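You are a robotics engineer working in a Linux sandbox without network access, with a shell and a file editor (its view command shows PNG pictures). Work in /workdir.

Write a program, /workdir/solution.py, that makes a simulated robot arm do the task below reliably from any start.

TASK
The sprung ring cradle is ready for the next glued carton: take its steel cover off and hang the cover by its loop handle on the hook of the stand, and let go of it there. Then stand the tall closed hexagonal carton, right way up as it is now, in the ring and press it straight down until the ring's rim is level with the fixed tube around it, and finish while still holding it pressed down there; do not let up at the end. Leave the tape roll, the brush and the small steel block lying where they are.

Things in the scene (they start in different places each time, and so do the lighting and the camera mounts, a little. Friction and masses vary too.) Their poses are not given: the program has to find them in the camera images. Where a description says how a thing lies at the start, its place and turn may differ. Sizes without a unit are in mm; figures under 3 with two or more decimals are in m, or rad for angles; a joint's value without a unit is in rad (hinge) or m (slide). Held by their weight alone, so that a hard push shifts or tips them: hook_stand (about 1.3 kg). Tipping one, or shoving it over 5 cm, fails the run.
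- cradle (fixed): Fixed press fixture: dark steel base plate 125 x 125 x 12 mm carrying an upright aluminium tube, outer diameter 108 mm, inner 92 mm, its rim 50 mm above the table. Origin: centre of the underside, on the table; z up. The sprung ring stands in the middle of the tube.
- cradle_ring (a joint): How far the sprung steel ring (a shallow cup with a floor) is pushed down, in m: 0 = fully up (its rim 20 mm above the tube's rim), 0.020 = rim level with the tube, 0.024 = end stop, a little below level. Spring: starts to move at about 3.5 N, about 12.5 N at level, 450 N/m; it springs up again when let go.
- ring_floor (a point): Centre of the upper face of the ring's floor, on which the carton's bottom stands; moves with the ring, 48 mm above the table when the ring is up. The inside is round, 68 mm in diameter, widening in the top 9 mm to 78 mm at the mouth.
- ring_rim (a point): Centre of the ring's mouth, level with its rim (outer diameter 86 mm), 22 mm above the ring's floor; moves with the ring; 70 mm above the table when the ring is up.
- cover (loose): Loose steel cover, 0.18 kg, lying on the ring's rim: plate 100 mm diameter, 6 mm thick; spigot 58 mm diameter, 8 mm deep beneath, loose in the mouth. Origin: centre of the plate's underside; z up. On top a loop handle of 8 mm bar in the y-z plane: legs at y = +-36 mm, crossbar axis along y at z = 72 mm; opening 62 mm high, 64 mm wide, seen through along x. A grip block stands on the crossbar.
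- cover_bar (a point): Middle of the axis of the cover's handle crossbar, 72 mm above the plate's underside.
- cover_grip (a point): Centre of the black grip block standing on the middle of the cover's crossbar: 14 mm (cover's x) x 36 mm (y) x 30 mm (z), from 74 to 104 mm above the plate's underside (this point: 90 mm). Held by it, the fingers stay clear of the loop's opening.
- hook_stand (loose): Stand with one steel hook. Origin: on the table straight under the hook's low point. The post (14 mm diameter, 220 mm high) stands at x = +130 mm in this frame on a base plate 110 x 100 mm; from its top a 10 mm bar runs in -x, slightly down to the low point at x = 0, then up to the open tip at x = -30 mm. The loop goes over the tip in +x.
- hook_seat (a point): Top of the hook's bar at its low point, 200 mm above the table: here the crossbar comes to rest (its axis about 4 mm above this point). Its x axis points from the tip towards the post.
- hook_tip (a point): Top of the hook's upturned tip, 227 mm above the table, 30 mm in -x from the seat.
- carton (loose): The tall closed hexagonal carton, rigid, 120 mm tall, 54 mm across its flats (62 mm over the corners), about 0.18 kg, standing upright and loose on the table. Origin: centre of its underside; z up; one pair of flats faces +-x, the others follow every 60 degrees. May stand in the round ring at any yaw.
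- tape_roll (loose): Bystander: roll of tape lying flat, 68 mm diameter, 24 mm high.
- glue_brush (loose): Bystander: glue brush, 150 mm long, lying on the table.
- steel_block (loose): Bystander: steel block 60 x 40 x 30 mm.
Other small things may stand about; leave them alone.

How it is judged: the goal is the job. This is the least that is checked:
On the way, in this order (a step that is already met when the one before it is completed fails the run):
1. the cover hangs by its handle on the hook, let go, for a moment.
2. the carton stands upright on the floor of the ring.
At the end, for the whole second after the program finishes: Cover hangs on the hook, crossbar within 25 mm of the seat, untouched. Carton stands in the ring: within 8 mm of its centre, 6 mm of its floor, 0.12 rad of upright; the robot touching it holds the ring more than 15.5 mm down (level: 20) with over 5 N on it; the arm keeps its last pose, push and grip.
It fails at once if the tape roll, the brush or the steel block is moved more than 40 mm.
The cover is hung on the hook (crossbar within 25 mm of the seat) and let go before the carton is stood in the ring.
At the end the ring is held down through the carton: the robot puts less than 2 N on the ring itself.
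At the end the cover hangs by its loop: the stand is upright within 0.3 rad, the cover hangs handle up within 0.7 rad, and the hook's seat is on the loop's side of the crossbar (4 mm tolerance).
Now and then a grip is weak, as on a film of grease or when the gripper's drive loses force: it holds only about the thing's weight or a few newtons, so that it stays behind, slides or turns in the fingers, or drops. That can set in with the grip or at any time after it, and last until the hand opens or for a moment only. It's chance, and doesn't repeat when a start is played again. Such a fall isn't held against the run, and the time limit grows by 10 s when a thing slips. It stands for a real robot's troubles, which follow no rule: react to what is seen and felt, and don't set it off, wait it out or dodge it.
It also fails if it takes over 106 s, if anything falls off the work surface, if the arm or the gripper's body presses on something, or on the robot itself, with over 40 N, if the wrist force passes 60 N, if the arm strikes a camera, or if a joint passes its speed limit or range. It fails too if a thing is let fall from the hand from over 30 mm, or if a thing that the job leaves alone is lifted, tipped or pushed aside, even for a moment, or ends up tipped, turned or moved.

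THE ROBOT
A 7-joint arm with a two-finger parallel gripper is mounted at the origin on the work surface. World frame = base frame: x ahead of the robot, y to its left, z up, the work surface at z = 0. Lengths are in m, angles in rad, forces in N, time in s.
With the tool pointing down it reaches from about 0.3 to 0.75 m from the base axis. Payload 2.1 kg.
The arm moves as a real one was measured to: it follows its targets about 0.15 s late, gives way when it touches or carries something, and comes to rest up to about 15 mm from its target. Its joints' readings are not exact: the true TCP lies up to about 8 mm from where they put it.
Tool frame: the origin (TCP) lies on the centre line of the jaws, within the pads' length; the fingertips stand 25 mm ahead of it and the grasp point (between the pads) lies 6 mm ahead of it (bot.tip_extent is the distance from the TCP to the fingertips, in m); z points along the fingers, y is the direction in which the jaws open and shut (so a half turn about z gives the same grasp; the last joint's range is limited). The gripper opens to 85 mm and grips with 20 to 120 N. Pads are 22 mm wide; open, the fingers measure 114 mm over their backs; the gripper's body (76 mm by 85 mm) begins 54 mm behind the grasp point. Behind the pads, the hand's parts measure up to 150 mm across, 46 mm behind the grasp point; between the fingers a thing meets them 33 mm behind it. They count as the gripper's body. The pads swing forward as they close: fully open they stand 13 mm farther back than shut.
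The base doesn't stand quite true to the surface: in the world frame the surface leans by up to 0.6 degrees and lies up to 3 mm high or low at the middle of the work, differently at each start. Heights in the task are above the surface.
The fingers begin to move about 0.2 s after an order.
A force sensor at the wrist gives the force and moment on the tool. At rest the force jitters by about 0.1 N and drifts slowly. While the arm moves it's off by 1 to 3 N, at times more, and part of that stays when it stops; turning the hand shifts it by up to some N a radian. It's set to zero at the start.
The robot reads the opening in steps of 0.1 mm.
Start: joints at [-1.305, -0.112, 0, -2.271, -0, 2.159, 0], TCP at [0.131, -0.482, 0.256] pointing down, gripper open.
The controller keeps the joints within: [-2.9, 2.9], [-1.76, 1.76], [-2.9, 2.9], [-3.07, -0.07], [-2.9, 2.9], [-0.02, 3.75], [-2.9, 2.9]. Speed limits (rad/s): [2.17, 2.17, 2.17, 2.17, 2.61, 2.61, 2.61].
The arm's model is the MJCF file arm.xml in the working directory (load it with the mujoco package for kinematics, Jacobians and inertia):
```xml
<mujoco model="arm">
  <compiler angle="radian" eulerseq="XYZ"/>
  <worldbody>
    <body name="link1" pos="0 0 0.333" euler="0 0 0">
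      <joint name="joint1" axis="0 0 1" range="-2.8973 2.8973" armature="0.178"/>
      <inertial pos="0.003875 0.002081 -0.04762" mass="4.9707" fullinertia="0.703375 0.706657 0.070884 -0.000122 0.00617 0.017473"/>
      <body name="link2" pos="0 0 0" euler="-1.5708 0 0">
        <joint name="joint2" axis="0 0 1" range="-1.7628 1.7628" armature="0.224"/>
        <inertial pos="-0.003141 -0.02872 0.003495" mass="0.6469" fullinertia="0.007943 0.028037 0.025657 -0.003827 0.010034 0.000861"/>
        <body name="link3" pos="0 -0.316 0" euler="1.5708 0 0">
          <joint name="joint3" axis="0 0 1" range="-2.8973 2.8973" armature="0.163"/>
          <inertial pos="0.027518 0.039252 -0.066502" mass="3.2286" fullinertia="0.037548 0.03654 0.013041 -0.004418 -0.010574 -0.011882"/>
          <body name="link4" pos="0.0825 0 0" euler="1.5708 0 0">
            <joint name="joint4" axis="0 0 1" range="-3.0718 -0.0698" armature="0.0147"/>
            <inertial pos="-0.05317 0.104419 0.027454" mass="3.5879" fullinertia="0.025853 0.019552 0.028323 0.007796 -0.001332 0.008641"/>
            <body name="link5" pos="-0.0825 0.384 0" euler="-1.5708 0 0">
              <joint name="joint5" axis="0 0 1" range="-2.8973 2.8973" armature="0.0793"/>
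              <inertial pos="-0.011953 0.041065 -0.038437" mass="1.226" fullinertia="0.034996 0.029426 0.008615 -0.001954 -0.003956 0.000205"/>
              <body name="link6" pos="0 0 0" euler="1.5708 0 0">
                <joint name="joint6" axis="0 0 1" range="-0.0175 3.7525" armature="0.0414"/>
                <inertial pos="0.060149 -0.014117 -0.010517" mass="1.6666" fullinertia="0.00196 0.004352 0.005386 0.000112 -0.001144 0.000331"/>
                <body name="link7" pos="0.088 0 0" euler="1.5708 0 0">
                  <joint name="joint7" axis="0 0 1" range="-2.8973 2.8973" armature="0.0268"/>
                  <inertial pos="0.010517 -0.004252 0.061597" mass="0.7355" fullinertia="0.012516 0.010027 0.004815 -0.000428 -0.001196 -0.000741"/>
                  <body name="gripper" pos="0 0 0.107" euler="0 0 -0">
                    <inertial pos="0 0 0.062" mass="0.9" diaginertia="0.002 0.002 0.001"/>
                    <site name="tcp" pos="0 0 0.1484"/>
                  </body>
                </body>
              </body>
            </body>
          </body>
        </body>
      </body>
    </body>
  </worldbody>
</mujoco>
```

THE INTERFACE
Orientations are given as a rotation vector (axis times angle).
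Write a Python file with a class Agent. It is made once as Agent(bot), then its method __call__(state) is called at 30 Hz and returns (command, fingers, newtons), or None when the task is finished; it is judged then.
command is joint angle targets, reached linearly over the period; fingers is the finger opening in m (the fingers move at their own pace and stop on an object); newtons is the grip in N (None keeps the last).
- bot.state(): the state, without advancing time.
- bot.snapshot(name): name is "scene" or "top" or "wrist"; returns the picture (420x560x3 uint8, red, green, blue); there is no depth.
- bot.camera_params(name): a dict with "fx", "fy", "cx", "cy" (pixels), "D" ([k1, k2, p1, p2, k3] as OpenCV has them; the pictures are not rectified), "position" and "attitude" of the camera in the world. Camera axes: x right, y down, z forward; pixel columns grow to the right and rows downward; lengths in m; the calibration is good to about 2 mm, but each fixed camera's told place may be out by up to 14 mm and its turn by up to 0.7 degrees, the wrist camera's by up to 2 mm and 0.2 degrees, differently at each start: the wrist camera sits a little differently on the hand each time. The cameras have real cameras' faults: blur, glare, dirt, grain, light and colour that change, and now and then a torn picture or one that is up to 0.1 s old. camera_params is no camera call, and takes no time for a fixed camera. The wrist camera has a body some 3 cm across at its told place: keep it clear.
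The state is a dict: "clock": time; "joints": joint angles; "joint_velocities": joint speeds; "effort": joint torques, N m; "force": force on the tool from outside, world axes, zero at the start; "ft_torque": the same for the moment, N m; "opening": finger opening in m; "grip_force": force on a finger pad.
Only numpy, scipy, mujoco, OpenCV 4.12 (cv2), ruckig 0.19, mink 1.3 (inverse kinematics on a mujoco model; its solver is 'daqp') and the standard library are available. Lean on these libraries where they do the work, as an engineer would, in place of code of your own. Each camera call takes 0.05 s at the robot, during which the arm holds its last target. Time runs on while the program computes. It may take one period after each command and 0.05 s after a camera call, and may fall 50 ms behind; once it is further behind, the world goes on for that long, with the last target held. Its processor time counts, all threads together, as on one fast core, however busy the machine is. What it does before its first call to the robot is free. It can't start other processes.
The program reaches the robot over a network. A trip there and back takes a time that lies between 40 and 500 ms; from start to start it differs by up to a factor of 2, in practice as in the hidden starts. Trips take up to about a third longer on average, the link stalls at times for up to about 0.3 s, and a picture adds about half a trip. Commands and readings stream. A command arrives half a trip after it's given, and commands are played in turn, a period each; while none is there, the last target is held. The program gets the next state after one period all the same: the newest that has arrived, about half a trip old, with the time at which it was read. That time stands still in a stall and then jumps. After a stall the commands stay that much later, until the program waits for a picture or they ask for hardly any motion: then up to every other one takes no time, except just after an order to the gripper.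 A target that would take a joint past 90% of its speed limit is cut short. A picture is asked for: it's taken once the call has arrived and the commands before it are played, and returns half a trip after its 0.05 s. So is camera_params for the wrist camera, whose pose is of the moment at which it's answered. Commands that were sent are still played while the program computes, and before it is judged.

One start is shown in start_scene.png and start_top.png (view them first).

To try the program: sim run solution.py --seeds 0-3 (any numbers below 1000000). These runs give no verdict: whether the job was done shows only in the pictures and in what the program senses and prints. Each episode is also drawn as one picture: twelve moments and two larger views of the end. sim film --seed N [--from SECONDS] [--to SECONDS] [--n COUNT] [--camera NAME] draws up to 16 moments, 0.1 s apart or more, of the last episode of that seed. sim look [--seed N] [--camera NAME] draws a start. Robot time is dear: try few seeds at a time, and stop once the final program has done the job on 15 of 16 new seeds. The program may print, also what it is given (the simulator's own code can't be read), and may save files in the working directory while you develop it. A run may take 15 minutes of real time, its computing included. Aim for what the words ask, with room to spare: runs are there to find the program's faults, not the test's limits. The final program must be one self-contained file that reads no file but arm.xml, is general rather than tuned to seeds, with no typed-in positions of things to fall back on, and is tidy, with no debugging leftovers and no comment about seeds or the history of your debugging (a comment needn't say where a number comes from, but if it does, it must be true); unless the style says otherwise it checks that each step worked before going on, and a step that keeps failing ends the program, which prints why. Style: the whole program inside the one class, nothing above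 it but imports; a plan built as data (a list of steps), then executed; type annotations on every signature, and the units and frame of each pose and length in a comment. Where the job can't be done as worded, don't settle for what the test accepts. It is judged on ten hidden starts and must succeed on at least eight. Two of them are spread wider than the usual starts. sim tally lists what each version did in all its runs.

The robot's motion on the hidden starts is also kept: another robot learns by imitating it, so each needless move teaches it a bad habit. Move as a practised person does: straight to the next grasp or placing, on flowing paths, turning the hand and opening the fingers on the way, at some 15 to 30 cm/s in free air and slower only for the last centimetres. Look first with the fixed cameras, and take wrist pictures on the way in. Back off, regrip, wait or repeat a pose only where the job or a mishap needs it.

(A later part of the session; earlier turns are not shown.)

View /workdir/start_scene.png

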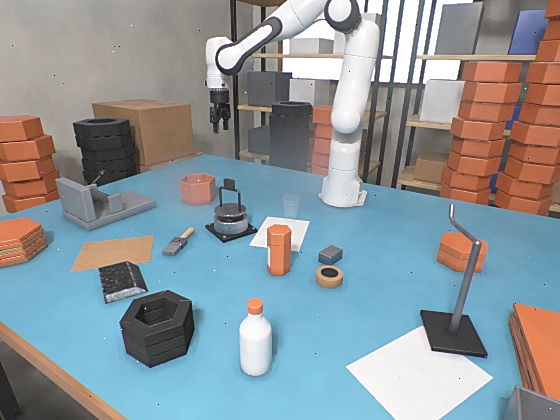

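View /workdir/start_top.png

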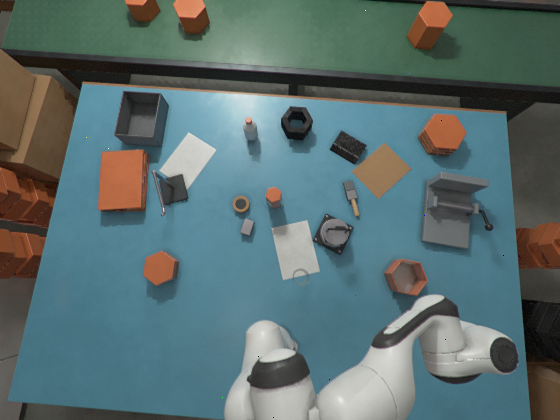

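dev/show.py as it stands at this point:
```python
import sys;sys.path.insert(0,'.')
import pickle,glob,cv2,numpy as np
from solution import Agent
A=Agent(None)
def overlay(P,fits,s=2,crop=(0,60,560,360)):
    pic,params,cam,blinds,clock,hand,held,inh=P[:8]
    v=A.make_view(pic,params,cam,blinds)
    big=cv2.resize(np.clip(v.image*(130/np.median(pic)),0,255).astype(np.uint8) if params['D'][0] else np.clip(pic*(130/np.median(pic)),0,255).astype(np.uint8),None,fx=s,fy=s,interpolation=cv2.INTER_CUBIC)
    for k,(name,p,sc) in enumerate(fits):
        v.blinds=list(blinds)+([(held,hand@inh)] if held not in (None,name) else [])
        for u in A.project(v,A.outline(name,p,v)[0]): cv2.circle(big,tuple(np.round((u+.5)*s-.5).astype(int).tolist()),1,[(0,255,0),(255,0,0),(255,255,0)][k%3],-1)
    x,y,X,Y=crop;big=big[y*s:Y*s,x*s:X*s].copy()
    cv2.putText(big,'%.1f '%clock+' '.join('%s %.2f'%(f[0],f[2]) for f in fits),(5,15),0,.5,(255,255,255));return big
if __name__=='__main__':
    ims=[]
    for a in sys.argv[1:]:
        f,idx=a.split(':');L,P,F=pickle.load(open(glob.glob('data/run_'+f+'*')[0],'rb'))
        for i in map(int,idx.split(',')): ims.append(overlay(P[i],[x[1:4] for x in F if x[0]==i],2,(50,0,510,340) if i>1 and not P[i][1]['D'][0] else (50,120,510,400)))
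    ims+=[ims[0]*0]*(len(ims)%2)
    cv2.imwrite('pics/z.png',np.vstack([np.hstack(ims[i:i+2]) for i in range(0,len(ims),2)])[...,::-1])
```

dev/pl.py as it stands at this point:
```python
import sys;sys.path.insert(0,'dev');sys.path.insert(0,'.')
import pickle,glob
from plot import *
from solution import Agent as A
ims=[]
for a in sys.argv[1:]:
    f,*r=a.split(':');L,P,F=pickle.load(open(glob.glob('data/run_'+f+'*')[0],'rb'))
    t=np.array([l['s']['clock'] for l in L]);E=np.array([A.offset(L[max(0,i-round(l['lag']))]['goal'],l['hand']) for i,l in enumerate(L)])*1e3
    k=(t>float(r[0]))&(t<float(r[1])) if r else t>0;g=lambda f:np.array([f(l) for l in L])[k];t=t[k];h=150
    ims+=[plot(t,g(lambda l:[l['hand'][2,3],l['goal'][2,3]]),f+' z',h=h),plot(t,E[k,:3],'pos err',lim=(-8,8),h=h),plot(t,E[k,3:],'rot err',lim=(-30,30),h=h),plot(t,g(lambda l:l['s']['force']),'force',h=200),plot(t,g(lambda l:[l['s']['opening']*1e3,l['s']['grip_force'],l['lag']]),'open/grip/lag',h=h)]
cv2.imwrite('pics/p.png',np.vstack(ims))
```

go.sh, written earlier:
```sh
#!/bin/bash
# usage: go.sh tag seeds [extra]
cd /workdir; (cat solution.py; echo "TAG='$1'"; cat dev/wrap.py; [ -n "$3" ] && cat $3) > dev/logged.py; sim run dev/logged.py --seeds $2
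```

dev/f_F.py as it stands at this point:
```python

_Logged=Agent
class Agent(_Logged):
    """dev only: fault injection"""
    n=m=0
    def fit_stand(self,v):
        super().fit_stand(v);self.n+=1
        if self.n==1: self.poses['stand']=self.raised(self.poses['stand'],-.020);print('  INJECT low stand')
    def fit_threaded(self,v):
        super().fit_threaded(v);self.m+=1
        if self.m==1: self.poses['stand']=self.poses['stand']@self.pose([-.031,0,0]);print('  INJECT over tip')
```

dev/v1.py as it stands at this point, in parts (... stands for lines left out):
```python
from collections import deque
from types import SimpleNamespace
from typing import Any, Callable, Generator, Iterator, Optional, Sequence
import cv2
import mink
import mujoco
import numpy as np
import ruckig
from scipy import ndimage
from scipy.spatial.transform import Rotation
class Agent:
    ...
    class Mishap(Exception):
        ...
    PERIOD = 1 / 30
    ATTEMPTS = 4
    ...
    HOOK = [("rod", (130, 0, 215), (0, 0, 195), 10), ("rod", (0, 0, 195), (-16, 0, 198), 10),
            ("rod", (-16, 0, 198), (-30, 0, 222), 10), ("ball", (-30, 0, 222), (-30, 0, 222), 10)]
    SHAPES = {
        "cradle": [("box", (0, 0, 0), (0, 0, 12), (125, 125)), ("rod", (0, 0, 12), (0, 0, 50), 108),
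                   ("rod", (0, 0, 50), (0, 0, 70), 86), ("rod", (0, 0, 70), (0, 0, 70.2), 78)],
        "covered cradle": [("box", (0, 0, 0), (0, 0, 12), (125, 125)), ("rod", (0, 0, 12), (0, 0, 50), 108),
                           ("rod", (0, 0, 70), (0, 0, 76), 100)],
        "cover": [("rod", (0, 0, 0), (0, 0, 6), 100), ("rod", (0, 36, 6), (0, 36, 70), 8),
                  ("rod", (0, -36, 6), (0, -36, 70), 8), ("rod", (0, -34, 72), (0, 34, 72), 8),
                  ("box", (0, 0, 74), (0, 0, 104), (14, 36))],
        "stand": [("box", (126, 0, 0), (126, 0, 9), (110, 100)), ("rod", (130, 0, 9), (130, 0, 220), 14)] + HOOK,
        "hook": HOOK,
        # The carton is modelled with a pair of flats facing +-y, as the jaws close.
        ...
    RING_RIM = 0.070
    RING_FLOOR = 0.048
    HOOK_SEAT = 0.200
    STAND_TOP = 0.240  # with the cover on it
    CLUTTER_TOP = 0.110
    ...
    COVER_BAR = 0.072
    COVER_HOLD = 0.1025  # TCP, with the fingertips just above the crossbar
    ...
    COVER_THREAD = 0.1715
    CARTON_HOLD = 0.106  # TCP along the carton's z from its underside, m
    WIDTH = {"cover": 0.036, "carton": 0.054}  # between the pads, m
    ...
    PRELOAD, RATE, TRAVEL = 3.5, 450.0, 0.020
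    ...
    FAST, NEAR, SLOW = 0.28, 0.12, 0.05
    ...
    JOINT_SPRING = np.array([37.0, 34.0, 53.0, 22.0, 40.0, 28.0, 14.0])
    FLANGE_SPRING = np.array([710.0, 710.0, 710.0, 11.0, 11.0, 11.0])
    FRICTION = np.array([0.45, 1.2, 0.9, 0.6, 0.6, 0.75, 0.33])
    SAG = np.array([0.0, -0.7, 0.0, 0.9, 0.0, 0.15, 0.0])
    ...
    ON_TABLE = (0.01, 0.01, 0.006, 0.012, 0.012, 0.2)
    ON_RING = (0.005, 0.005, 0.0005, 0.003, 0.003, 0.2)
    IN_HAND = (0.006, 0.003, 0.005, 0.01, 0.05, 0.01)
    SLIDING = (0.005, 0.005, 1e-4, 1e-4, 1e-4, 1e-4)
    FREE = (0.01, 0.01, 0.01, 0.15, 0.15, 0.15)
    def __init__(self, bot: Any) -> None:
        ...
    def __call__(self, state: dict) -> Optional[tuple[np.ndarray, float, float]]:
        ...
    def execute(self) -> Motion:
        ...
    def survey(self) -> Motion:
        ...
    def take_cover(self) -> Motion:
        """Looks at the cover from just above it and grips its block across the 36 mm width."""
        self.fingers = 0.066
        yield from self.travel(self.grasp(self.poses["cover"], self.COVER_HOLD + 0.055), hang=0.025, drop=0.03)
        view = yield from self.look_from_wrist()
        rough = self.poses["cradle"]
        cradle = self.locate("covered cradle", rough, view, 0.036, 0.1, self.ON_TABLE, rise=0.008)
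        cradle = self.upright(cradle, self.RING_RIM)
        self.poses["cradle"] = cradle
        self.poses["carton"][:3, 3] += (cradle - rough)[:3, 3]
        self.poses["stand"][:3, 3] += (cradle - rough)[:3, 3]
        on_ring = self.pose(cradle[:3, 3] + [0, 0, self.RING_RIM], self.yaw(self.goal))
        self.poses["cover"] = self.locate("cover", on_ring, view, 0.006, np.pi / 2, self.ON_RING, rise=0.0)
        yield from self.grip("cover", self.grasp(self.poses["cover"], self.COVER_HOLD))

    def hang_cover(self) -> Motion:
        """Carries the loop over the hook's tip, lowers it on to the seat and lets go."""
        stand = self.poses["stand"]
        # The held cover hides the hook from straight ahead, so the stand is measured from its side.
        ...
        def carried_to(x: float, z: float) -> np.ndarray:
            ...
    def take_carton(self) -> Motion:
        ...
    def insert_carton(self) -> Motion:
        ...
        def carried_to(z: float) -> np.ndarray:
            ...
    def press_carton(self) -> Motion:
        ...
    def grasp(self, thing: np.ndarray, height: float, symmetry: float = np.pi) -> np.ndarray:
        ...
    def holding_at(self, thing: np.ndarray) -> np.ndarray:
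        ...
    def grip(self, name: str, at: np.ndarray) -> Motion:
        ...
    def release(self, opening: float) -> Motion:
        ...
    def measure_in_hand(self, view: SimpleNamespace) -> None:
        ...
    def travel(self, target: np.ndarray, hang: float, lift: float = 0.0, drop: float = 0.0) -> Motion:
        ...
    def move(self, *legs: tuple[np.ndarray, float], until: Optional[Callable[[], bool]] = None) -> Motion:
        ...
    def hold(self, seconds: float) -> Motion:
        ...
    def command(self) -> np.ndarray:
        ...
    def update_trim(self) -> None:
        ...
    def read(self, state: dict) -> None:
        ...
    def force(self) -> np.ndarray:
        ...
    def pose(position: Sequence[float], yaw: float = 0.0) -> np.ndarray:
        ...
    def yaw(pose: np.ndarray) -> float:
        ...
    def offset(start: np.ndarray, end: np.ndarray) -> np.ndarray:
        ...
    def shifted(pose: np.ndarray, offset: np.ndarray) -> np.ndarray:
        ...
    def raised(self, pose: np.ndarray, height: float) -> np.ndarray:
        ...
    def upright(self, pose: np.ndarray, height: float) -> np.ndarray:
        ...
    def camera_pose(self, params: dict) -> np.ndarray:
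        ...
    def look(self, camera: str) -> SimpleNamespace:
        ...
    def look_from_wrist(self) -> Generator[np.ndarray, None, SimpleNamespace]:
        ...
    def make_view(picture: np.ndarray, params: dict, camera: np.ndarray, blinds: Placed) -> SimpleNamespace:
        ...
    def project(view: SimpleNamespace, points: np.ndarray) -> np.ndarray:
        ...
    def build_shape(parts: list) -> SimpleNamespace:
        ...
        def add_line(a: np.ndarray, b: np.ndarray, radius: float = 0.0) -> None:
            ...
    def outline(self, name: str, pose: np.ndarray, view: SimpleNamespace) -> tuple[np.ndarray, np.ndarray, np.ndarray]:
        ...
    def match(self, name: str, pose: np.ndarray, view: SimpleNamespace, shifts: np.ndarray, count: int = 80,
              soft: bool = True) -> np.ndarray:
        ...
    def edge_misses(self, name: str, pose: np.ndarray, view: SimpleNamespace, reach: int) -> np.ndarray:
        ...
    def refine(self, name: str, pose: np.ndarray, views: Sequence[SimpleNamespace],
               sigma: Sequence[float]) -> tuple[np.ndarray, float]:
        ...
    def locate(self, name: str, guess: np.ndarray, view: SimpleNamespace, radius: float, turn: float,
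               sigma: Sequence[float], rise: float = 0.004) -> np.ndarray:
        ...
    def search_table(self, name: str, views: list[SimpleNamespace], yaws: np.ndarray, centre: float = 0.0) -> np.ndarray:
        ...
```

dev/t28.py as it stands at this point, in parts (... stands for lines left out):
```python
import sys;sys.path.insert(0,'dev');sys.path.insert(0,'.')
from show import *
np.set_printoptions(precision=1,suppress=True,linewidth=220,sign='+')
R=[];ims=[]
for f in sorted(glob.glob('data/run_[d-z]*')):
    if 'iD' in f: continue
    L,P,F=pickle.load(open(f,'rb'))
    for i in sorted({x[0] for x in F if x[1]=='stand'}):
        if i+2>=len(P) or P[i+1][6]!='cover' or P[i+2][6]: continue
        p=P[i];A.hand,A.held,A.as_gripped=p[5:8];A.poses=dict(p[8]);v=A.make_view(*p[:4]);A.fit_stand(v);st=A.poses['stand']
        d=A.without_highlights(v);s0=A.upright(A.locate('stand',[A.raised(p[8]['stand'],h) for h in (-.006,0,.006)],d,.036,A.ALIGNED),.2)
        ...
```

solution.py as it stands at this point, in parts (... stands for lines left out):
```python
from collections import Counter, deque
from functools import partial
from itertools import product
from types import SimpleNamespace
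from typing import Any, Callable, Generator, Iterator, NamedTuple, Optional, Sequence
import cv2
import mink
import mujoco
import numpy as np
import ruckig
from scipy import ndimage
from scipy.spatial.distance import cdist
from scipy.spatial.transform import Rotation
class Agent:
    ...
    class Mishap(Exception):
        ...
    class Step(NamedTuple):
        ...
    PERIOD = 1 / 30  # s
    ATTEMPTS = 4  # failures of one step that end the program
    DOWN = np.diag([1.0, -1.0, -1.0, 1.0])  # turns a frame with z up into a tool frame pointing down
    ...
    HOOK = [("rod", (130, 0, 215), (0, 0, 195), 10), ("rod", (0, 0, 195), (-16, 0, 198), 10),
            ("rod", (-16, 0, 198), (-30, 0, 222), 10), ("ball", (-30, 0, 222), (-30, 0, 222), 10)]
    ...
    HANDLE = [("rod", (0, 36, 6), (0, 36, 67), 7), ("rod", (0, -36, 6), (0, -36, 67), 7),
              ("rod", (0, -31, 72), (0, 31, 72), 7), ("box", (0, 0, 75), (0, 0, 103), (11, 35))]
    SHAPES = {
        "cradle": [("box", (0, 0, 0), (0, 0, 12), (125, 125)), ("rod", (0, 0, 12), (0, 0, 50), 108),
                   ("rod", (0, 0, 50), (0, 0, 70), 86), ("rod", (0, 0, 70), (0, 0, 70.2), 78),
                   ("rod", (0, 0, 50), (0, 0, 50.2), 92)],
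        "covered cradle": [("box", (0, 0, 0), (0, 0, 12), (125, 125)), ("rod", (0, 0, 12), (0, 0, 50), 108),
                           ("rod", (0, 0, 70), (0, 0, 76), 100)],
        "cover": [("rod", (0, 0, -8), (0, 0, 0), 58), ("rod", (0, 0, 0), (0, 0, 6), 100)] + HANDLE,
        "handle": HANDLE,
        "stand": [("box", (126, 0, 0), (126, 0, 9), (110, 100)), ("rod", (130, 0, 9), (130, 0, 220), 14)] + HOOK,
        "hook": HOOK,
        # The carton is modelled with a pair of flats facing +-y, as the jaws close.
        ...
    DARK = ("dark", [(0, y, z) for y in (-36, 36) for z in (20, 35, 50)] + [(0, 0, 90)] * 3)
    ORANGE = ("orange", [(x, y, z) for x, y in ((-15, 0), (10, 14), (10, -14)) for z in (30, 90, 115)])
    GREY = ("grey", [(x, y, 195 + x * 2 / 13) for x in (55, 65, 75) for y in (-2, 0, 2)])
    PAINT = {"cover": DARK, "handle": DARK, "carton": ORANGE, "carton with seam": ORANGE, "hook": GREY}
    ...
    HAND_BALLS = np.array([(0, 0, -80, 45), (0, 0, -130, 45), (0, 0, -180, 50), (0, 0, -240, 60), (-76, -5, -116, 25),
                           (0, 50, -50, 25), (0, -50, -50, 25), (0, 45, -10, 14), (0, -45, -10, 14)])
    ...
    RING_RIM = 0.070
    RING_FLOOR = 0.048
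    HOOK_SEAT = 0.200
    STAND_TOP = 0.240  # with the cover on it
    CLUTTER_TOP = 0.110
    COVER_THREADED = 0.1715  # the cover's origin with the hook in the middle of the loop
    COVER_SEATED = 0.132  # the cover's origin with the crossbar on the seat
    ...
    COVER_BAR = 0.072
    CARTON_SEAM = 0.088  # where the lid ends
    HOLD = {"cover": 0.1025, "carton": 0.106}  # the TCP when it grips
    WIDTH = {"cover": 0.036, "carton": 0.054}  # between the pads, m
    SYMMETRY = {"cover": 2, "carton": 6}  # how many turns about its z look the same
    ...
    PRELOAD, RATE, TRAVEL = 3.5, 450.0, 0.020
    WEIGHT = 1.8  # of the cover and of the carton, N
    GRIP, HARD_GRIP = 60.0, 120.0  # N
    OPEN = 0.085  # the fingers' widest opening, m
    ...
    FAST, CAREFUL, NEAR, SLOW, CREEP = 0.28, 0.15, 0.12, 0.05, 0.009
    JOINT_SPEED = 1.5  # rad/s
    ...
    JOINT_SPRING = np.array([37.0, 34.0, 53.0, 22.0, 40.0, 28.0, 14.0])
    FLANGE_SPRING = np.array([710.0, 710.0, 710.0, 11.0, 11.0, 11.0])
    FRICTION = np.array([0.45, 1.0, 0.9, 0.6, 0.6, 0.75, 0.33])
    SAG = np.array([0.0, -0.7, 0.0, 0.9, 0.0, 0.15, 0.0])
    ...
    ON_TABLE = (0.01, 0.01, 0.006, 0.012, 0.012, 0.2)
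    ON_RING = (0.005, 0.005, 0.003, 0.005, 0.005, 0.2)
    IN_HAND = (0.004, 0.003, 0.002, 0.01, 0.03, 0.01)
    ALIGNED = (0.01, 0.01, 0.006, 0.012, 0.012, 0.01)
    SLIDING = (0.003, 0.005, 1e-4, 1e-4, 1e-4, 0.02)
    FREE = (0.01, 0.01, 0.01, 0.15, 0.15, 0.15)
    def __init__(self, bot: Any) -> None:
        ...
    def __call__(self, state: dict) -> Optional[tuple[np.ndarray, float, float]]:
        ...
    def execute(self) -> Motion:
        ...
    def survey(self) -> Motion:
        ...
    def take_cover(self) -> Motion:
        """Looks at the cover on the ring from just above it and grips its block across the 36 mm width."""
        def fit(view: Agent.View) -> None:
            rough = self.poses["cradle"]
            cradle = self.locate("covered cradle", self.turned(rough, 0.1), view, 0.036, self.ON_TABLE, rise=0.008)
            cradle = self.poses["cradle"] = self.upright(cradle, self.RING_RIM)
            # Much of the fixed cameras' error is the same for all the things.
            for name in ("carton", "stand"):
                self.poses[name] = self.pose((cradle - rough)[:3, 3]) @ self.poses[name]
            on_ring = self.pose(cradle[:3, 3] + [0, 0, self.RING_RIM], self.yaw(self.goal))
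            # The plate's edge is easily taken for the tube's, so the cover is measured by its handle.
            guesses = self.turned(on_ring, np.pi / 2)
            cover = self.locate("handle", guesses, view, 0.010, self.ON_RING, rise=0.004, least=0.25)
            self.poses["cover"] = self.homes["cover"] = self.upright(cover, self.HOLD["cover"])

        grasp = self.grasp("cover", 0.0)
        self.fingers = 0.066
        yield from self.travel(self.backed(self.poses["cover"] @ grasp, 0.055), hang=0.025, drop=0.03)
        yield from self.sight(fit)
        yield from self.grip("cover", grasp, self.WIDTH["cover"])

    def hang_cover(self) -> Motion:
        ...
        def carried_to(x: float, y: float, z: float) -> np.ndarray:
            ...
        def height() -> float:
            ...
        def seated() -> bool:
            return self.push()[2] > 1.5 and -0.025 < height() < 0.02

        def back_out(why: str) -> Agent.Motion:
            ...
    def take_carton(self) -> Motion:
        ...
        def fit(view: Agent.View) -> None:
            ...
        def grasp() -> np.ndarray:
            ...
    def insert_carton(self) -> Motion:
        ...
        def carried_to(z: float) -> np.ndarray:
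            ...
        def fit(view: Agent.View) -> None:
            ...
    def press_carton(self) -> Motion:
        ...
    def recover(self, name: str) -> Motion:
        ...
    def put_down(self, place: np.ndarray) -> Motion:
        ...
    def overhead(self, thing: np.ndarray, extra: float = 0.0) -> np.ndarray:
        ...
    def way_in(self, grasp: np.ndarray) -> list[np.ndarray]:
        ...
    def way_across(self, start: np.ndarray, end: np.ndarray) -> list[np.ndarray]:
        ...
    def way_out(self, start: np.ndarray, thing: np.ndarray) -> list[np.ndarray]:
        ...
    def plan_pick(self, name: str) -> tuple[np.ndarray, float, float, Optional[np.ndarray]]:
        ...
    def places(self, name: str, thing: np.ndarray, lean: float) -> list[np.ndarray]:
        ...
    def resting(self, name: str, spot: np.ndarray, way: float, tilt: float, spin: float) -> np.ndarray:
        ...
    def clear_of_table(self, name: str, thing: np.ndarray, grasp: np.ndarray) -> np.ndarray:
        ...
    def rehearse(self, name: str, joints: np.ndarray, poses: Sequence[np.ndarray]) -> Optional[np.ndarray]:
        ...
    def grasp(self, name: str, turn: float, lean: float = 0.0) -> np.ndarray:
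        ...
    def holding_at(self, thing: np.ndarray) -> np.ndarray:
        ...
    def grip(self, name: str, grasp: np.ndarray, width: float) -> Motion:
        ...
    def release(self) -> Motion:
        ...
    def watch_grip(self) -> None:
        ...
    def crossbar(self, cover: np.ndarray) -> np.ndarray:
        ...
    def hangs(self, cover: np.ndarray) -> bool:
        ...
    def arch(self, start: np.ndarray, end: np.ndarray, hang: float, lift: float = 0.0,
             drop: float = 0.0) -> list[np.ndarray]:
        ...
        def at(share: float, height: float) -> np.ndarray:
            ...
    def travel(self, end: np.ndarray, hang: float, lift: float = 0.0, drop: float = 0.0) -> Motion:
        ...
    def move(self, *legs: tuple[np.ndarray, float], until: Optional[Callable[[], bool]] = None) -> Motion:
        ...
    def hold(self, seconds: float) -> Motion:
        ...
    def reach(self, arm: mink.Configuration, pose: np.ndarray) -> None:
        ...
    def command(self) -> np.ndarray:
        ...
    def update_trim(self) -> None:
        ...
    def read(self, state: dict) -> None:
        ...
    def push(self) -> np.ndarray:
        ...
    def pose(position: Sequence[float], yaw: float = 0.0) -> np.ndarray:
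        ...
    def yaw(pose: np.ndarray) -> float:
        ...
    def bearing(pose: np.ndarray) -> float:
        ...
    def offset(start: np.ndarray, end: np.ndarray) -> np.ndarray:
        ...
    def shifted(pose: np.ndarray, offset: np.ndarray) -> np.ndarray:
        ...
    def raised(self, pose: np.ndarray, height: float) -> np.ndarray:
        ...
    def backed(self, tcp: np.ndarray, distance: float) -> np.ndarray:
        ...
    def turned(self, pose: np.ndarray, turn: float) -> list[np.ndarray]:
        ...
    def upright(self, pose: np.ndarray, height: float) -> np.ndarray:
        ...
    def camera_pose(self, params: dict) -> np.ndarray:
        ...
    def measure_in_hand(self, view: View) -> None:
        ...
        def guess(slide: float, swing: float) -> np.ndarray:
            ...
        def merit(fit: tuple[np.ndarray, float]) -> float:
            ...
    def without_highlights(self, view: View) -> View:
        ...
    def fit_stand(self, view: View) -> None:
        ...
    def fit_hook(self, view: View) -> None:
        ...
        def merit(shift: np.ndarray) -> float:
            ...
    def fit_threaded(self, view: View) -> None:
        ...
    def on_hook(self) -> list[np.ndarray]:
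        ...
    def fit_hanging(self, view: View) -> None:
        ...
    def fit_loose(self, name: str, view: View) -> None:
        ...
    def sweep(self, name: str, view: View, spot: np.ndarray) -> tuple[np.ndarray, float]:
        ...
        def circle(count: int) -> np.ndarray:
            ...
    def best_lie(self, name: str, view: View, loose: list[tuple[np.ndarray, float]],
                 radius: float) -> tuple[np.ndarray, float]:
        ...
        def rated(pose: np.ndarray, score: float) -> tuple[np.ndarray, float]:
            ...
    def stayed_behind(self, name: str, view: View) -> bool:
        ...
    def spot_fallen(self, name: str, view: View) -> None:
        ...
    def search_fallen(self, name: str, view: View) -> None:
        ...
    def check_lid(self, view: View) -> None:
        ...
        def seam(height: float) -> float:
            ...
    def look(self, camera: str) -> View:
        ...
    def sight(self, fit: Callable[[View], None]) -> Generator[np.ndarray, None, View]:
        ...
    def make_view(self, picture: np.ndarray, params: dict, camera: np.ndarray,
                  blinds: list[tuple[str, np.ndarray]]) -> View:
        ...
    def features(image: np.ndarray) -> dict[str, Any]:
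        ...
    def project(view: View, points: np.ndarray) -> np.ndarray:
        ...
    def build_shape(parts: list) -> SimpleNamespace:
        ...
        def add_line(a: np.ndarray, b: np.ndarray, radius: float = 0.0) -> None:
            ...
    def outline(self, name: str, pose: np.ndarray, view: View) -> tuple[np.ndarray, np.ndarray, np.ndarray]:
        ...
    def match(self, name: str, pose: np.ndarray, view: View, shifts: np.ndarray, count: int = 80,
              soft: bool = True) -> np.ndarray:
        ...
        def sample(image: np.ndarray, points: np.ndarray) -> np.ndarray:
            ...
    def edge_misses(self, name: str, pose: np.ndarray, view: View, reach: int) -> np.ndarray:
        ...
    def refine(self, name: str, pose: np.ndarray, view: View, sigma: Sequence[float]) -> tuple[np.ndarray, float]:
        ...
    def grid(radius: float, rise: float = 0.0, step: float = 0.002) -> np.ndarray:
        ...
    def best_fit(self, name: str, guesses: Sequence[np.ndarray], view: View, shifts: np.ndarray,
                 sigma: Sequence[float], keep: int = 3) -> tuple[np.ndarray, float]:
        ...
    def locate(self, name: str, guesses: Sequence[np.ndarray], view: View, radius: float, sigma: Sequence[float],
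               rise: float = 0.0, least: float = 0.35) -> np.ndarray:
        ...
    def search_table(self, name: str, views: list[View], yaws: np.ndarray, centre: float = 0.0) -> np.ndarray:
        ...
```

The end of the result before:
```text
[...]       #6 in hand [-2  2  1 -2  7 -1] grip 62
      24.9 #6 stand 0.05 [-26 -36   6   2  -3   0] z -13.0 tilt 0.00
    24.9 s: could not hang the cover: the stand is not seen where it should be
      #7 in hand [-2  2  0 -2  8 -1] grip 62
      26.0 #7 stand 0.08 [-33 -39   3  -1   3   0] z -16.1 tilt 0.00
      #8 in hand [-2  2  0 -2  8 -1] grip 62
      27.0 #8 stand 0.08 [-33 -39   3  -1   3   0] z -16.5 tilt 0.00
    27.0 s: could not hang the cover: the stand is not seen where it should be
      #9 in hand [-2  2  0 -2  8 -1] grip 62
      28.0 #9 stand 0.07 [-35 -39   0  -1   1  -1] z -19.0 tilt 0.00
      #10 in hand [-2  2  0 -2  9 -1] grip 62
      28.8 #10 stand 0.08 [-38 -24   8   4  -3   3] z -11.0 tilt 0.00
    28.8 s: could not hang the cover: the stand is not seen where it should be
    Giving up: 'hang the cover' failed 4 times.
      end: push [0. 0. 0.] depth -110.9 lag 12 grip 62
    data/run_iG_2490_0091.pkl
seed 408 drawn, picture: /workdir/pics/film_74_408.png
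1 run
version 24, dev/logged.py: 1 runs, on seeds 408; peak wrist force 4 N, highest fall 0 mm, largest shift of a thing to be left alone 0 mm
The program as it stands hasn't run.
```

```bash
cd /workdir && python dev/show.py iG_2490:3,4,5,7; python dev/pl.py iG_2490:11:24
```

View /workdir/pics/z.png

View /workdir/pics/p.png

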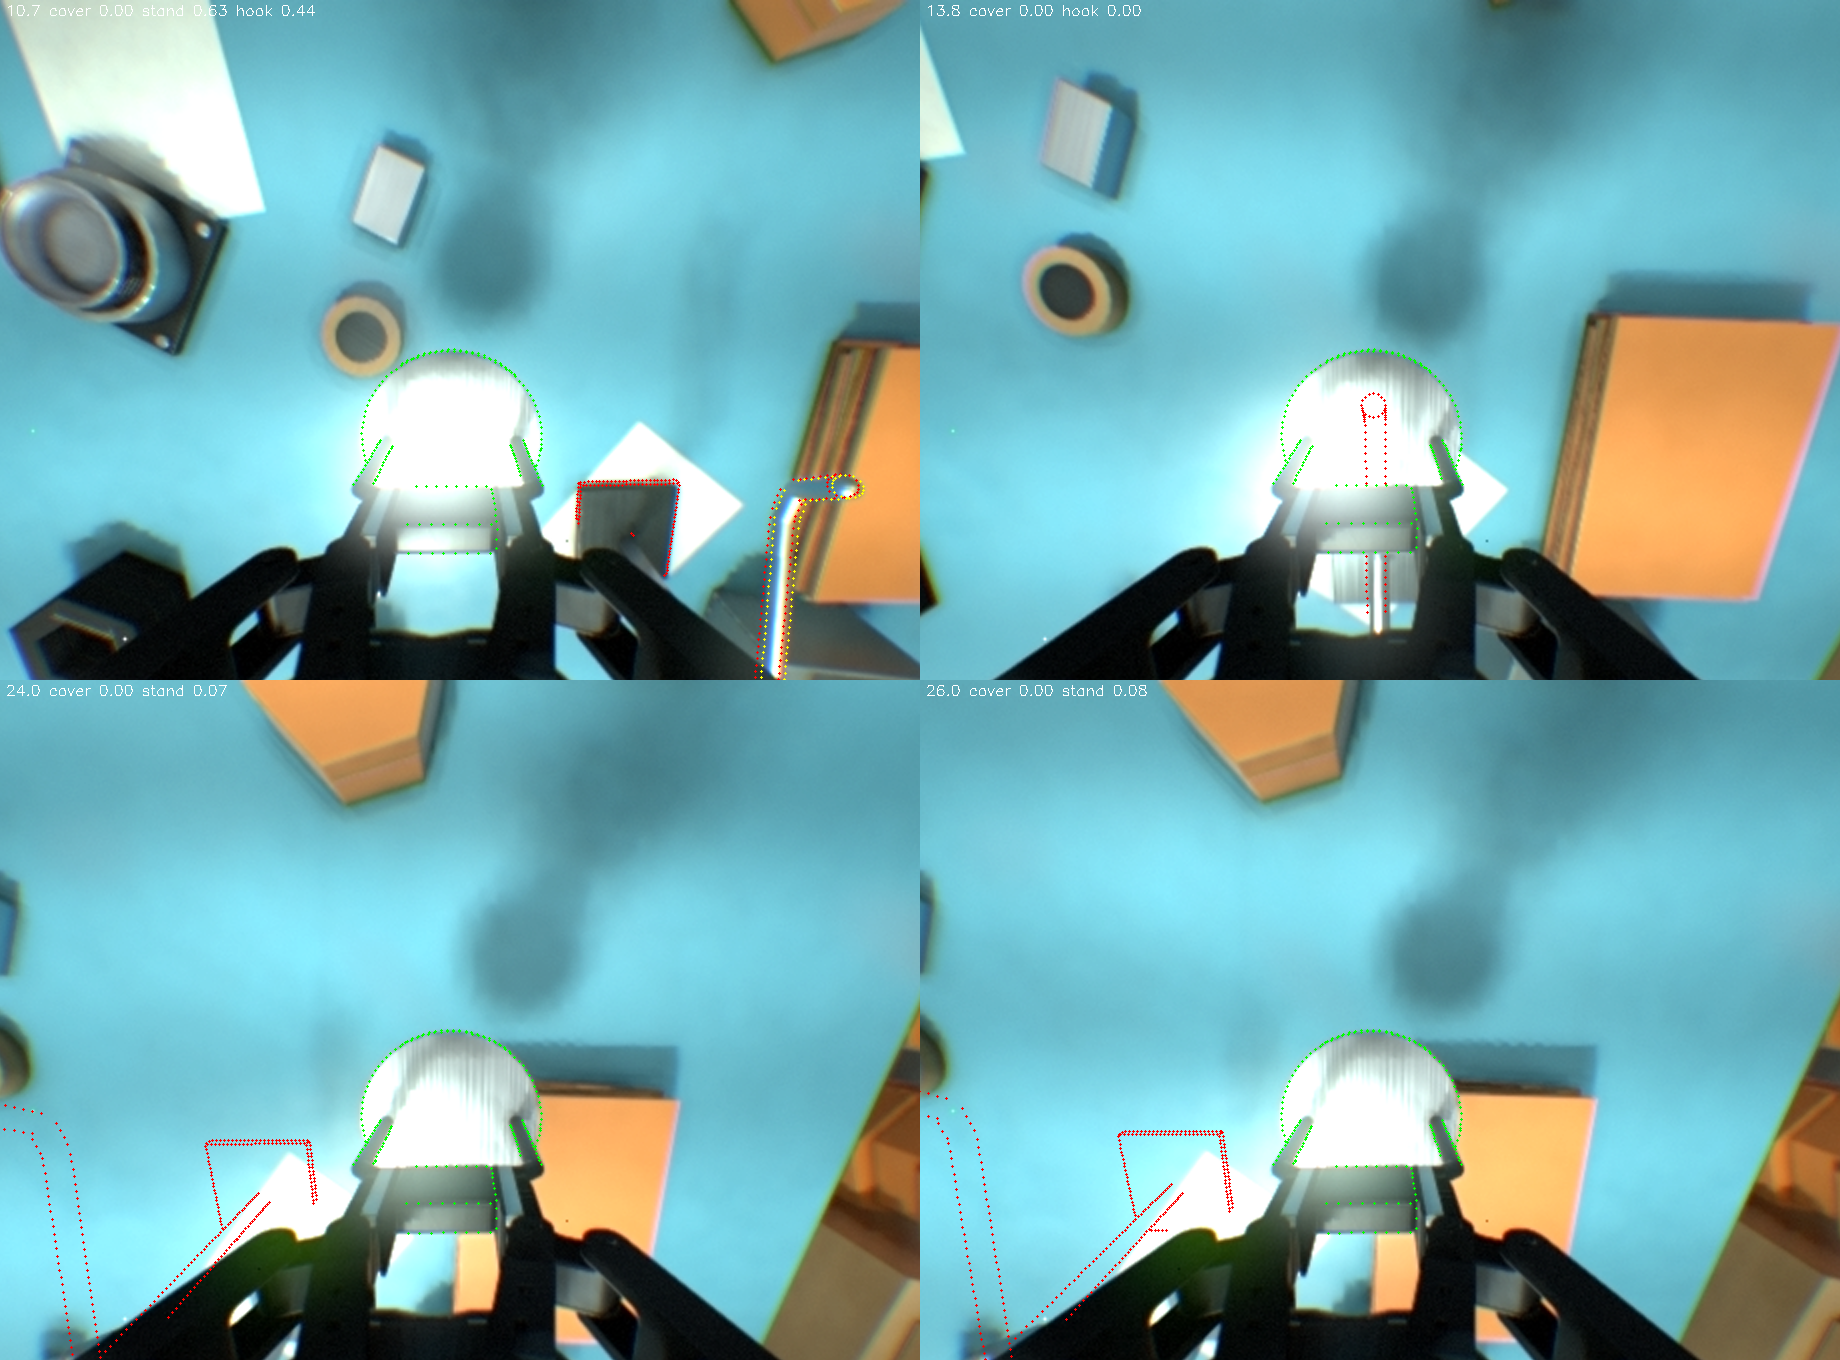

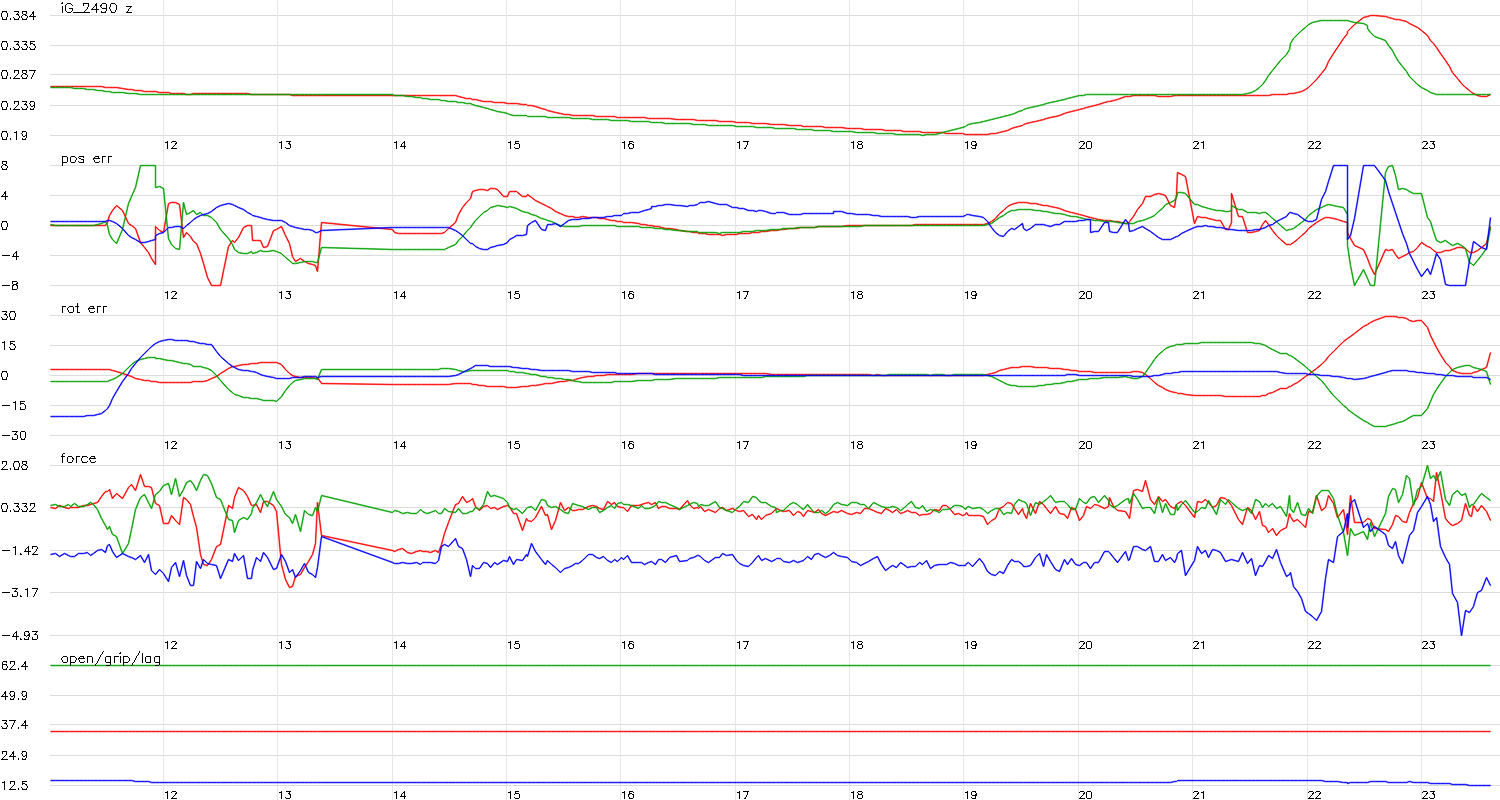

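```bash
cd /workdir && sed -i 's/if self.n==1:/if self.n==0:/' dev/f_F.py && dev/go.sh iH 408 dev/f_F.py
```

```text
seed 408: ran (36.95 s, 10.22 s of it while the program computed)
  peaks (forces smoothed over 0.04 s; joint_speed as a share of its limit): {'wrist_N': 3.31, 'joint_speed': 0.57}
  printed:
      0.0 #1 cover 0.67 [  -5   16    0    0    0 -141] z 69.7 tilt 0.00
      6.0 #2 covered cradle 0.64 [ 15  -9 -10  -2   1  33] z -10.2 tilt 0.00
      6.0 #2 handle 0.75 [0 1 6 0 2 5] z 65.8 tilt 0.00
      #3 in hand [-3  2 -1 -1 -2  1] grip 63
      10.6 #3 stand 0.62 [-3  1  9 -1 -3  1] z -0.9 tilt 0.00
      10.6 #3 hook 0.44 [ 0  3  0  0  0 11] z -0.9 tilt 0.00
      #4 in hand [-3  2  0 -1 -2  0] grip 63
      #4 hook [-0.  -1.4  0.   0.   0.   5.8] stand z -0.7
      INJECT over tip
      release: bar [ 8.4  1.8 -0. ] stand z 18.3 push [1.4 0.2 3. ]
      16.9 #5 cover -0.03 [  10    2    8   92   -5 -169] z 158.0 tilt 0.09
      17.7 #6 cover 0.07 [  17    0   -8  -42   -1 -192] z 142.8 tilt 0.04
    17.7 s: could not hang the cover: the cover is not seen where it should be
      17.7 #7 handle 0.74 [-28  18   0   1   0   0] z 65.9 tilt 0.00
      17.7 #7 handle -0.26 [ 6  4  0  0  0 25] z 65.9 tilt 0.00
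      17.7 #7 cover 0.10 [   2   41    0   -8   -7 -995] z 60.1 tilt 0.01
      17.7 #7 cover 0.70 [ 22  32  -8   2  94 -40] z 141.9 tilt 0.09
      #7 scene: 0.35 [378. 460.] t0.4 | 0.33 [334. 466.] t0.0 | 0.21 [463. 445.] t0.1 | 0.05 [463. 470.] t0.3 |
    22.4 s: could not recover the cover: the cover is not to be seen
      22.4 #10 handle 0.74 [-28  18   0   1   0   0] z 65.9 tilt 0.00
      22.4 #10 handle -0.27 [ 6  4  0  0  0 28] z 65.9 tilt 0.00
      22.4 #10 cover 0.12 [   1   41    0  -10  -13 -997] z 59.8 tilt 0.02
      22.4 #10 cover 0.72 [ 29  31  -9  -6 -32 -25] z 141.0 tilt 0.03
      #10 scene: 0.37 [337. 462.] t0.1 | 0.24 [473. 438.] t0.4 | 0.10 [309. 500.] t0.0 | 0.09 [341. 327.] t2.0 |
    26.7 s: could not recover the cover: the cover is not to be seen
      26.7 #13 handle 0.74 [-28  18   0   1   0   0] z 65.9 tilt 0.00
      26.7 #13 handle -0.27 [ 6  4  0  0  0 34] z 65.9 tilt 0.00
      26.7 #13 cover 0.12 [   2   41    0  -14  -18 -934] z 60.0 tilt 0.02
      26.7 #13 cover 0.73 [ 27  30  -9 -21   4 -27] z 140.9 tilt 0.02
      #13 scene: 0.36 [373. 459.] t0.4 | 0.23 [530. 431.] t2.0 | 0.08 [334. 326.] t2.0 | 0.08 [318. 498.] t0.1 |
    31.0 s: could not recover the cover: the cover is not to be seen
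      31.0 #16 handle 0.74 [-28  18   0   1   0   0] z 65.9 tilt 0.00
      31.0 #16 handle -0.27 [ 6  4  0  0  0 30] z 65.9 tilt 0.00
      31.0 #16 cover 0.10 [    2    41     0     6    17 -1043] z 60.2 tilt 0.02
      31.0 #16 cover 0.73 [ 28  30  -9 -21  -4 -34] z 141.1 tilt 0.02
      #16 scene: 0.36 [376. 459.] t0.4 | 0.26 [530. 431.] t2.0 | 0.11 [346. 497.] t0.5 | 0.09 [337. 326.] t2.0 |
    35.3 s: could not recover the cover: the cover is not to be seen
    Giving up: 'recover the cover' failed 4 times.
      end: push [0. 0. 0.] depth -245.8 lag 14 grip 0
    data/run_iH_2490_0091.pkl
seed 408 drawn, picture: /workdir/pics/film_75_408.png
1 run
```

```bash
cd /workdir && sed -i 's/-0.025 < height() < 0.02$/-0.025 < height() < 0.014/' solution.py && grep -n "< height() <" solution.py && dev/go.sh iI 408 dev/f_F.py
```

```text
242:            return self.push()[2] > 1.5 and -0.025 < height() < 0.014
seed 408: ran (36.78 s, 9.89 s of it while the program computed)
  peaks (forces smoothed over 0.04 s; joint_speed as a share of its limit): {'wrist_N': 3.49, 'joint_speed': 0.56}
  printed:
      0.0 #1 cover 0.67 [  -5   16    0    0    0 -141] z 69.7 tilt 0.00
      5.7 #2 covered cradle 0.67 [ 14  -9 -12   0   0  42] z -11.7 tilt 0.00
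      5.7 #2 handle 0.74 [-1  1  9  0  2  4] z 67.1 tilt 0.00
      #3 in hand [-2  2  0  0 -2  1] grip 63
      10.3 #3 stand 0.62 [-1  7  4 -8 -4  1] z -7.4 tilt 0.01
      10.3 #3 hook 0.49 [0 4 0 0 0 0] z -7.4 tilt 0.00
      #4 in hand [-2  2  0 -1 -1  1] grip 63
      #4 hook [ 0.  -4.3  0.   0.   0.   3.1] stand z -3.4
      INJECT over tip
      release: bar [ 8.   1.2 -0. ] stand z 9.9 push [2.1 0.5 1.8]
      16.7 #5 cover -0.01 [  21    2   -9 -379  -93 -163] z 132.8 tilt 0.39
      17.4 #6 cover -0.03 [ 15   9   0  75 -10 194] z 141.8 tilt 0.08
    17.4 s: could not hang the cover: the cover is not seen where it should be
      17.4 #7 handle 0.74 [-24  20   0   1   0   0] z 67.4 tilt 0.00
      17.4 #7 handle -0.26 [ 6  3  0  0  0 10] z 67.4 tilt 0.00
      17.4 #7 cover 0.09 [  -1   40    0  -13  -12 -998] z 58.2 tilt 0.02
      17.4 #7 cover 0.71 [ 18  31  -2  34 109 -96] z 140.2 tilt 0.11
      #7 scene: 0.35 [365. 460.] t0.4 | 0.35 [345. 477.] t0.3 | 0.22 [471. 437.] t0.4 | 0.04 [472. 482.] t0.4 |
    21.5 s: could not recover the cover: the cover is not to be seen
      21.5 #10 handle 0.74 [-24  20   0   1   0   0] z 67.4 tilt 0.00
      21.5 #10 handle -0.26 [ 6  3  0  0  0 11] z 67.4 tilt 0.00
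      21.5 #10 cover 0.11 [   -1    40     0   -12   -12 -1003] z 58.1 tilt 0.02
      21.5 #10 cover 0.73 [ 25  32  -2  53 -13 -83] z 139.6 tilt 0.05
      #10 scene: 0.35 [340. 481.] t0.4 | 0.23 [471. 438.] t0.4 | 0.09 [307. 501.] t0.1 | 0.05 [344. 324.] t2.0 |
    26.4 s: could not recover the cover: the cover is not to be seen
      26.4 #13 handle 0.74 [-24  20   0   1   0   0] z 67.4 tilt 0.00
      26.4 #13 handle -0.27 [ 6  4  0  0  0 15] z 67.4 tilt 0.00
      26.4 #13 cover 0.12 [   -1    40     0    -3     7 -1069] z 58.4 tilt 0.01
      26.4 #13 cover 0.74 [ 24  30  -2  26  13 -56] z 139.8 tilt 0.03
      #13 scene: 0.32 [372. 441.] t0.4 | 0.25 [469. 438.] t0.4 | 0.08 [335. 494.] t0.0 | 0.06 [336. 325.] t2.0 |
    30.8 s: could not recover the cover: the cover is not to be seen
      30.8 #16 handle 0.74 [-24  20   0   1   0   0] z 67.4 tilt 0.00
      30.8 #16 handle -0.27 [ 6  4  0  0  0 18] z 67.4 tilt 0.00
      30.8 #16 cover 0.12 [   -1    40     0    -2     7 -1070] z 58.4 tilt 0.01
      30.8 #16 cover 0.74 [ 24  31  -2  29   6 -58] z 139.6 tilt 0.03
      #16 scene: 0.34 [343. 476.] t0.4 | 0.25 [527. 431.] t2.0 | 0.06 [350. 494.] t0.4 | 0.03 [699. 441.] t0.5 |
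    35.1 s: could not recover the cover: the cover is not to be seen
    Giving up: 'recover the cover' failed 4 times.
      end: push [0. 0. 0.] depth -247.0 lag 15 grip 0
    data/run_iI_2490_0091.pkl
seed 408 drawn, picture: /workdir/pics/film_76_408.png
1 run
```

```bash
cd /workdir && python - <<'E'
exec(open('dev/ed.py').read())
between('''            cradle = self.poses["cradle"] = self.upright(cradle, self.RING_RIM)''','''        grasp = self.grasp("cover", 0.0)''','''            cradle = self.upright(cradle, self.RING_RIM)
            on_ring = self.pose(cradle[:3, 3] + [0, 0, self.RING_RIM], self.yaw(self.goal))
            # The plate's edge is easily taken for the tube's, so the handle gives the cover's pose and the height.
            guesses = self.turned(on_ring, np.pi / 2)
            cover = self.locate("handle", guesses, view, 0.010, self.ON_RING, rise=0.008, least=0.25)
            cover = self.poses["cover"] = self.homes["cover"] = self.upright(cover, self.HOLD["cover"])
            cradle = self.poses["cradle"] = self.raised(cradle, (cover - on_ring)[2, 3])
            # Much of the fixed cameras' error is the same for all the things.
            for name in ("carton", "stand"):
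                self.poses[name] = self.pose((cradle - rough)[:3, 3]) @ self.poses[name]

''')
save()
E
sed -n 208,231p solution.py
cat > dev/t29.py <<'E'
import sys;sys.path.insert(0,'dev');sys.path.insert(0,'.')
from show import *
np.set_printoptions(precision=1,suppress=True,linewidth=220,sign='+')
for f in sorted(glob.glob('data/run_[d-z]*')):
    L,P,F=pickle.load(open(f,'rb'));p=P[2];v=A.make_view(*p[:4]);rough=p[8]['cradle']
    c=A.upright(A.locate("covered cradle",A.turned(rough,.1),v,.036,A.ON_TABLE,rise=.008),.07)
    g=A.turned(A.pose(c[:3,3]+[0,0,.07],A.yaw(p[8]['cover'])),np.pi/2);o=[]
    for r in (.004,.008):
        h,s=A.best_fit('handle',g,v,A.grid(.01,r),A.ON_RING);o+=[h[2,3]*1e3-70,s*100]
    later=[x[2][2,3]*1e3 for x in F if x[1]=='cradle']
    print(f[9:16],'cradle %+.1f'%(c[2,3]*1e3),'handle',np.array(o),'later',np.array(later[:1]))
E
python dev/t29.py
```

```text
        self.homes = {"carton": carton, "cover": cover}

    def take_cover(self) -> Motion:
        """Looks at the cover on the ring from just above it and grips its block across the 36 mm width."""
        def fit(view: Agent.View) -> None:
            rough = self.poses["cradle"]
            cradle = self.locate("covered cradle", self.turned(rough, 0.1), view, 0.036, self.ON_TABLE, rise=0.008)
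            cradle = self.upright(cradle, self.RING_RIM)
            on_ring = self.pose(cradle[:3, 3] + [0, 0, self.RING_RIM], self.yaw(self.goal))
            # The plate's edge is easily taken for the tube's, so the handle gives the cover's pose and the height.
            guesses = self.turned(on_ring, np.pi / 2)
            cover = self.locate("handle", guesses, view, 0.010, self.ON_RING, rise=0.008, least=0.25)
            cover = self.poses["cover"] = self.homes["cover"] = self.upright(cover, self.HOLD["cover"])
            cradle = self.poses["cradle"] = self.raised(cradle, (cover - on_ring)[2, 3])
            # Much of the fixed cameras' error is the same for all the things.
            for name in ("carton", "stand"):
                self.poses[name] = self.pose((cradle - rough)[:3, 3]) @ self.poses[name]

        grasp = self.grasp("cover", 0.0)
        self.fingers = 0.066
        yield from self.travel(self.backed(self.poses["cover"] @ grasp, 0.055), hang=0.025, drop=0.03)
        yield from self.sight(fit)
        yield from self.grip("cover", grasp, self.WIDTH["cover"])

d_2485_ cradle +2.7 handle [ +0.9 +67.1  +0.9 +67. ] later [+1.3]
d_2522_ cradle -1.5 handle [ -1.1 +67.9  -1.1 +67.9] later [-1.4]
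d_2556_ cradle +4.1 handle [ -0.2 +74.1  -1.7 +75.5] later [+4.5]
d_2847_ cradle +5.0 handle [ +7.  +70.1  +7.  +70.1] later [+1.9]
e_2396_ cradle +0.7 handle [ -2.5 +64.7  -4.3 +65.4] later [-1.9]
e_2490_ cradle +7.3 handle [ +4.9 +72.3  +4.9 +72.2] later [+5.7]
e_2837_ cradle +1.6 handle [ +1.5 +71.9  -1.4 +72.4] later [+1.1]
e_2882_ cradle -3.0 handle [ -0.5 +71.1  -0.5 +71.1] later [+0.9]
f_2396_ cradle +3.0 handle [ +0.5 +72.9  -1.  +73.9] later [-0.9]
g_2390_ cradle +3.6 handle [ +1.1 +72.3  -0.8 +72.8] later [+0.8]
g_2490_ cradle -6.3 handle [ -2.2 +72.7  -2.2 +72.7] later [-3.]
iA_2655 cradle +1.1 handle [ +3.4 +71.4  +3.4 +71.4] later [+2.8]
iA_2783 cradle +4.8 handle [ +2.5 +67.8  +0.6 +68.8] later [+2.2]
iB_2541 cradle +2.0 handle [ +0.9 +65.2  +0.9 +65.2] later [-0.2]
iC_2485 cradle +2.4 handle [ +0.6 +67.9  -1.5 +67.8] later [+0.7]
iD_2267 cradle +2.1 handle [ +0.2 +79.9  -1.6 +78.6] later []
iE_2267 cradle +2.2 handle [ +0.2 +79.9  -1.4 +81. ] later [+1.4]
iF_2267 cradle +4.1 handle [ +1.  +78.8  -0.7 +80.7] later [+1.8]
iG_2490 cradle -6.8 handle [ -1.  +73.   -0.9 +72.9] later []
iH_2490 cradle -10.2 handle [ -4.2 +74.6  -4.2 +74.6] later []
iI_2490 cradle -11.7 handle [ -2.9 +73.6  -2.9 +73.5] later []
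```

```bash
cd /workdir && sed -i 's/self.ON_RING, rise=0.008, least=0.25/self.ON_RING, rise=0.004, least=0.25/' solution.py && cat > dev/f_G.py <<'E'

_Logged=Agent
class Agent(_Logged):
    """dev only: fault injection"""
    n=0
    def fit_stand(self,v):
        super().fit_stand(v);self.n+=1;self.COVER_SEATED=.132-(.017 if self.n==1 else 0)
E
dev/go.sh iJ 408 dev/f_G.py; sim tally | tail -2
```

```text
seed 408: ran (41.98 s, 3.37 s of it while the program computed)
  peaks (forces smoothed over 0.04 s; joint_speed as a share of its limit): {'wrist_N': 13.08, 'joint_speed': 0.57}
  printed:
      0.0 #1 cover 0.67 [  -5   16    0    0    0 -141] z 69.7 tilt 0.00
      6.1 #2 covered cradle 0.65 [15 -9 -7 -2 -2 19] z -7.3 tilt 0.00
      6.1 #2 handle 0.73 [-2  1  6 -1  2  7] z 68.9 tilt 0.00
      #3 in hand [-2  2  0  0  1  1] grip 62
      10.7 #3 stand 0.68 [-3  0  1  0 -7  1] z -0.1 tilt 0.01
      10.7 #3 hook 0.54 [ 0  2  0  0  0 16] z -0.1 tilt 0.00
      #4 in hand [-2  2  0  0  4  0] grip 62
      #4 hook [0.  1.6 0.  0.  0.  6.2] stand z 2.6
    17.4 s: could not hang the cover: the crossbar did not come to rest on the hook
      #5 in hand [-2  2  0 -2  9  0] grip 62
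      20.0 #5 stand 0.63 [  6   0   4  -4 -10  -5] z 6.4 tilt 0.01
      20.0 #5 hook 0.23 [  0   0   0   0   0 -10] z 6.4 tilt 0.00
      #6 in hand [-2  2  0 -1  4  1] grip 62
      #6 hook [0.  1.5 0.  0.  0.  5.5] stand z 4.8
      release: bar [ 4.  -0.4 -0. ] stand z 5.0 push [-0.3 -0.2  1.8]
      27.0 #7 cover 0.63 [ 5 -1 -1  2 -2  2] z 136.1 tilt 0.00
      #7 hook [ 0.  -0.5  0.   0.   0.   1.4] stand z 5.0
      hangs? [ 4.7 -1.2 -0.9]
      31.8 #8 carton 0.80 [ -8  -2  -2  -8  -1 -19] z -3.4 tilt 0.01
      #9 in hand [ 0  2  0 -4 -3  2] grip 67
      37.1 #9 cradle 0.76 [ -1   1   1  -8  -5 -10] z -2.4 tilt 0.01
    Done: the cover hangs 1 mm off centre on the hook, and the carton holds the ring down with 13.0 N.
      end: push [-0.7  0.1 13. ] depth 20.7 lag 13 grip 68
    data/run_iJ_2490_0091.pkl
seed 408 drawn, picture: /workdir/pics/film_77_408.png
1 run
version 27, dev/logged.py: 1 runs, on seeds 408; peak wrist force 13 N, highest fall 0 mm, largest shift of a thing to be left alone 0 mm
The program as it stands hasn't run.
```

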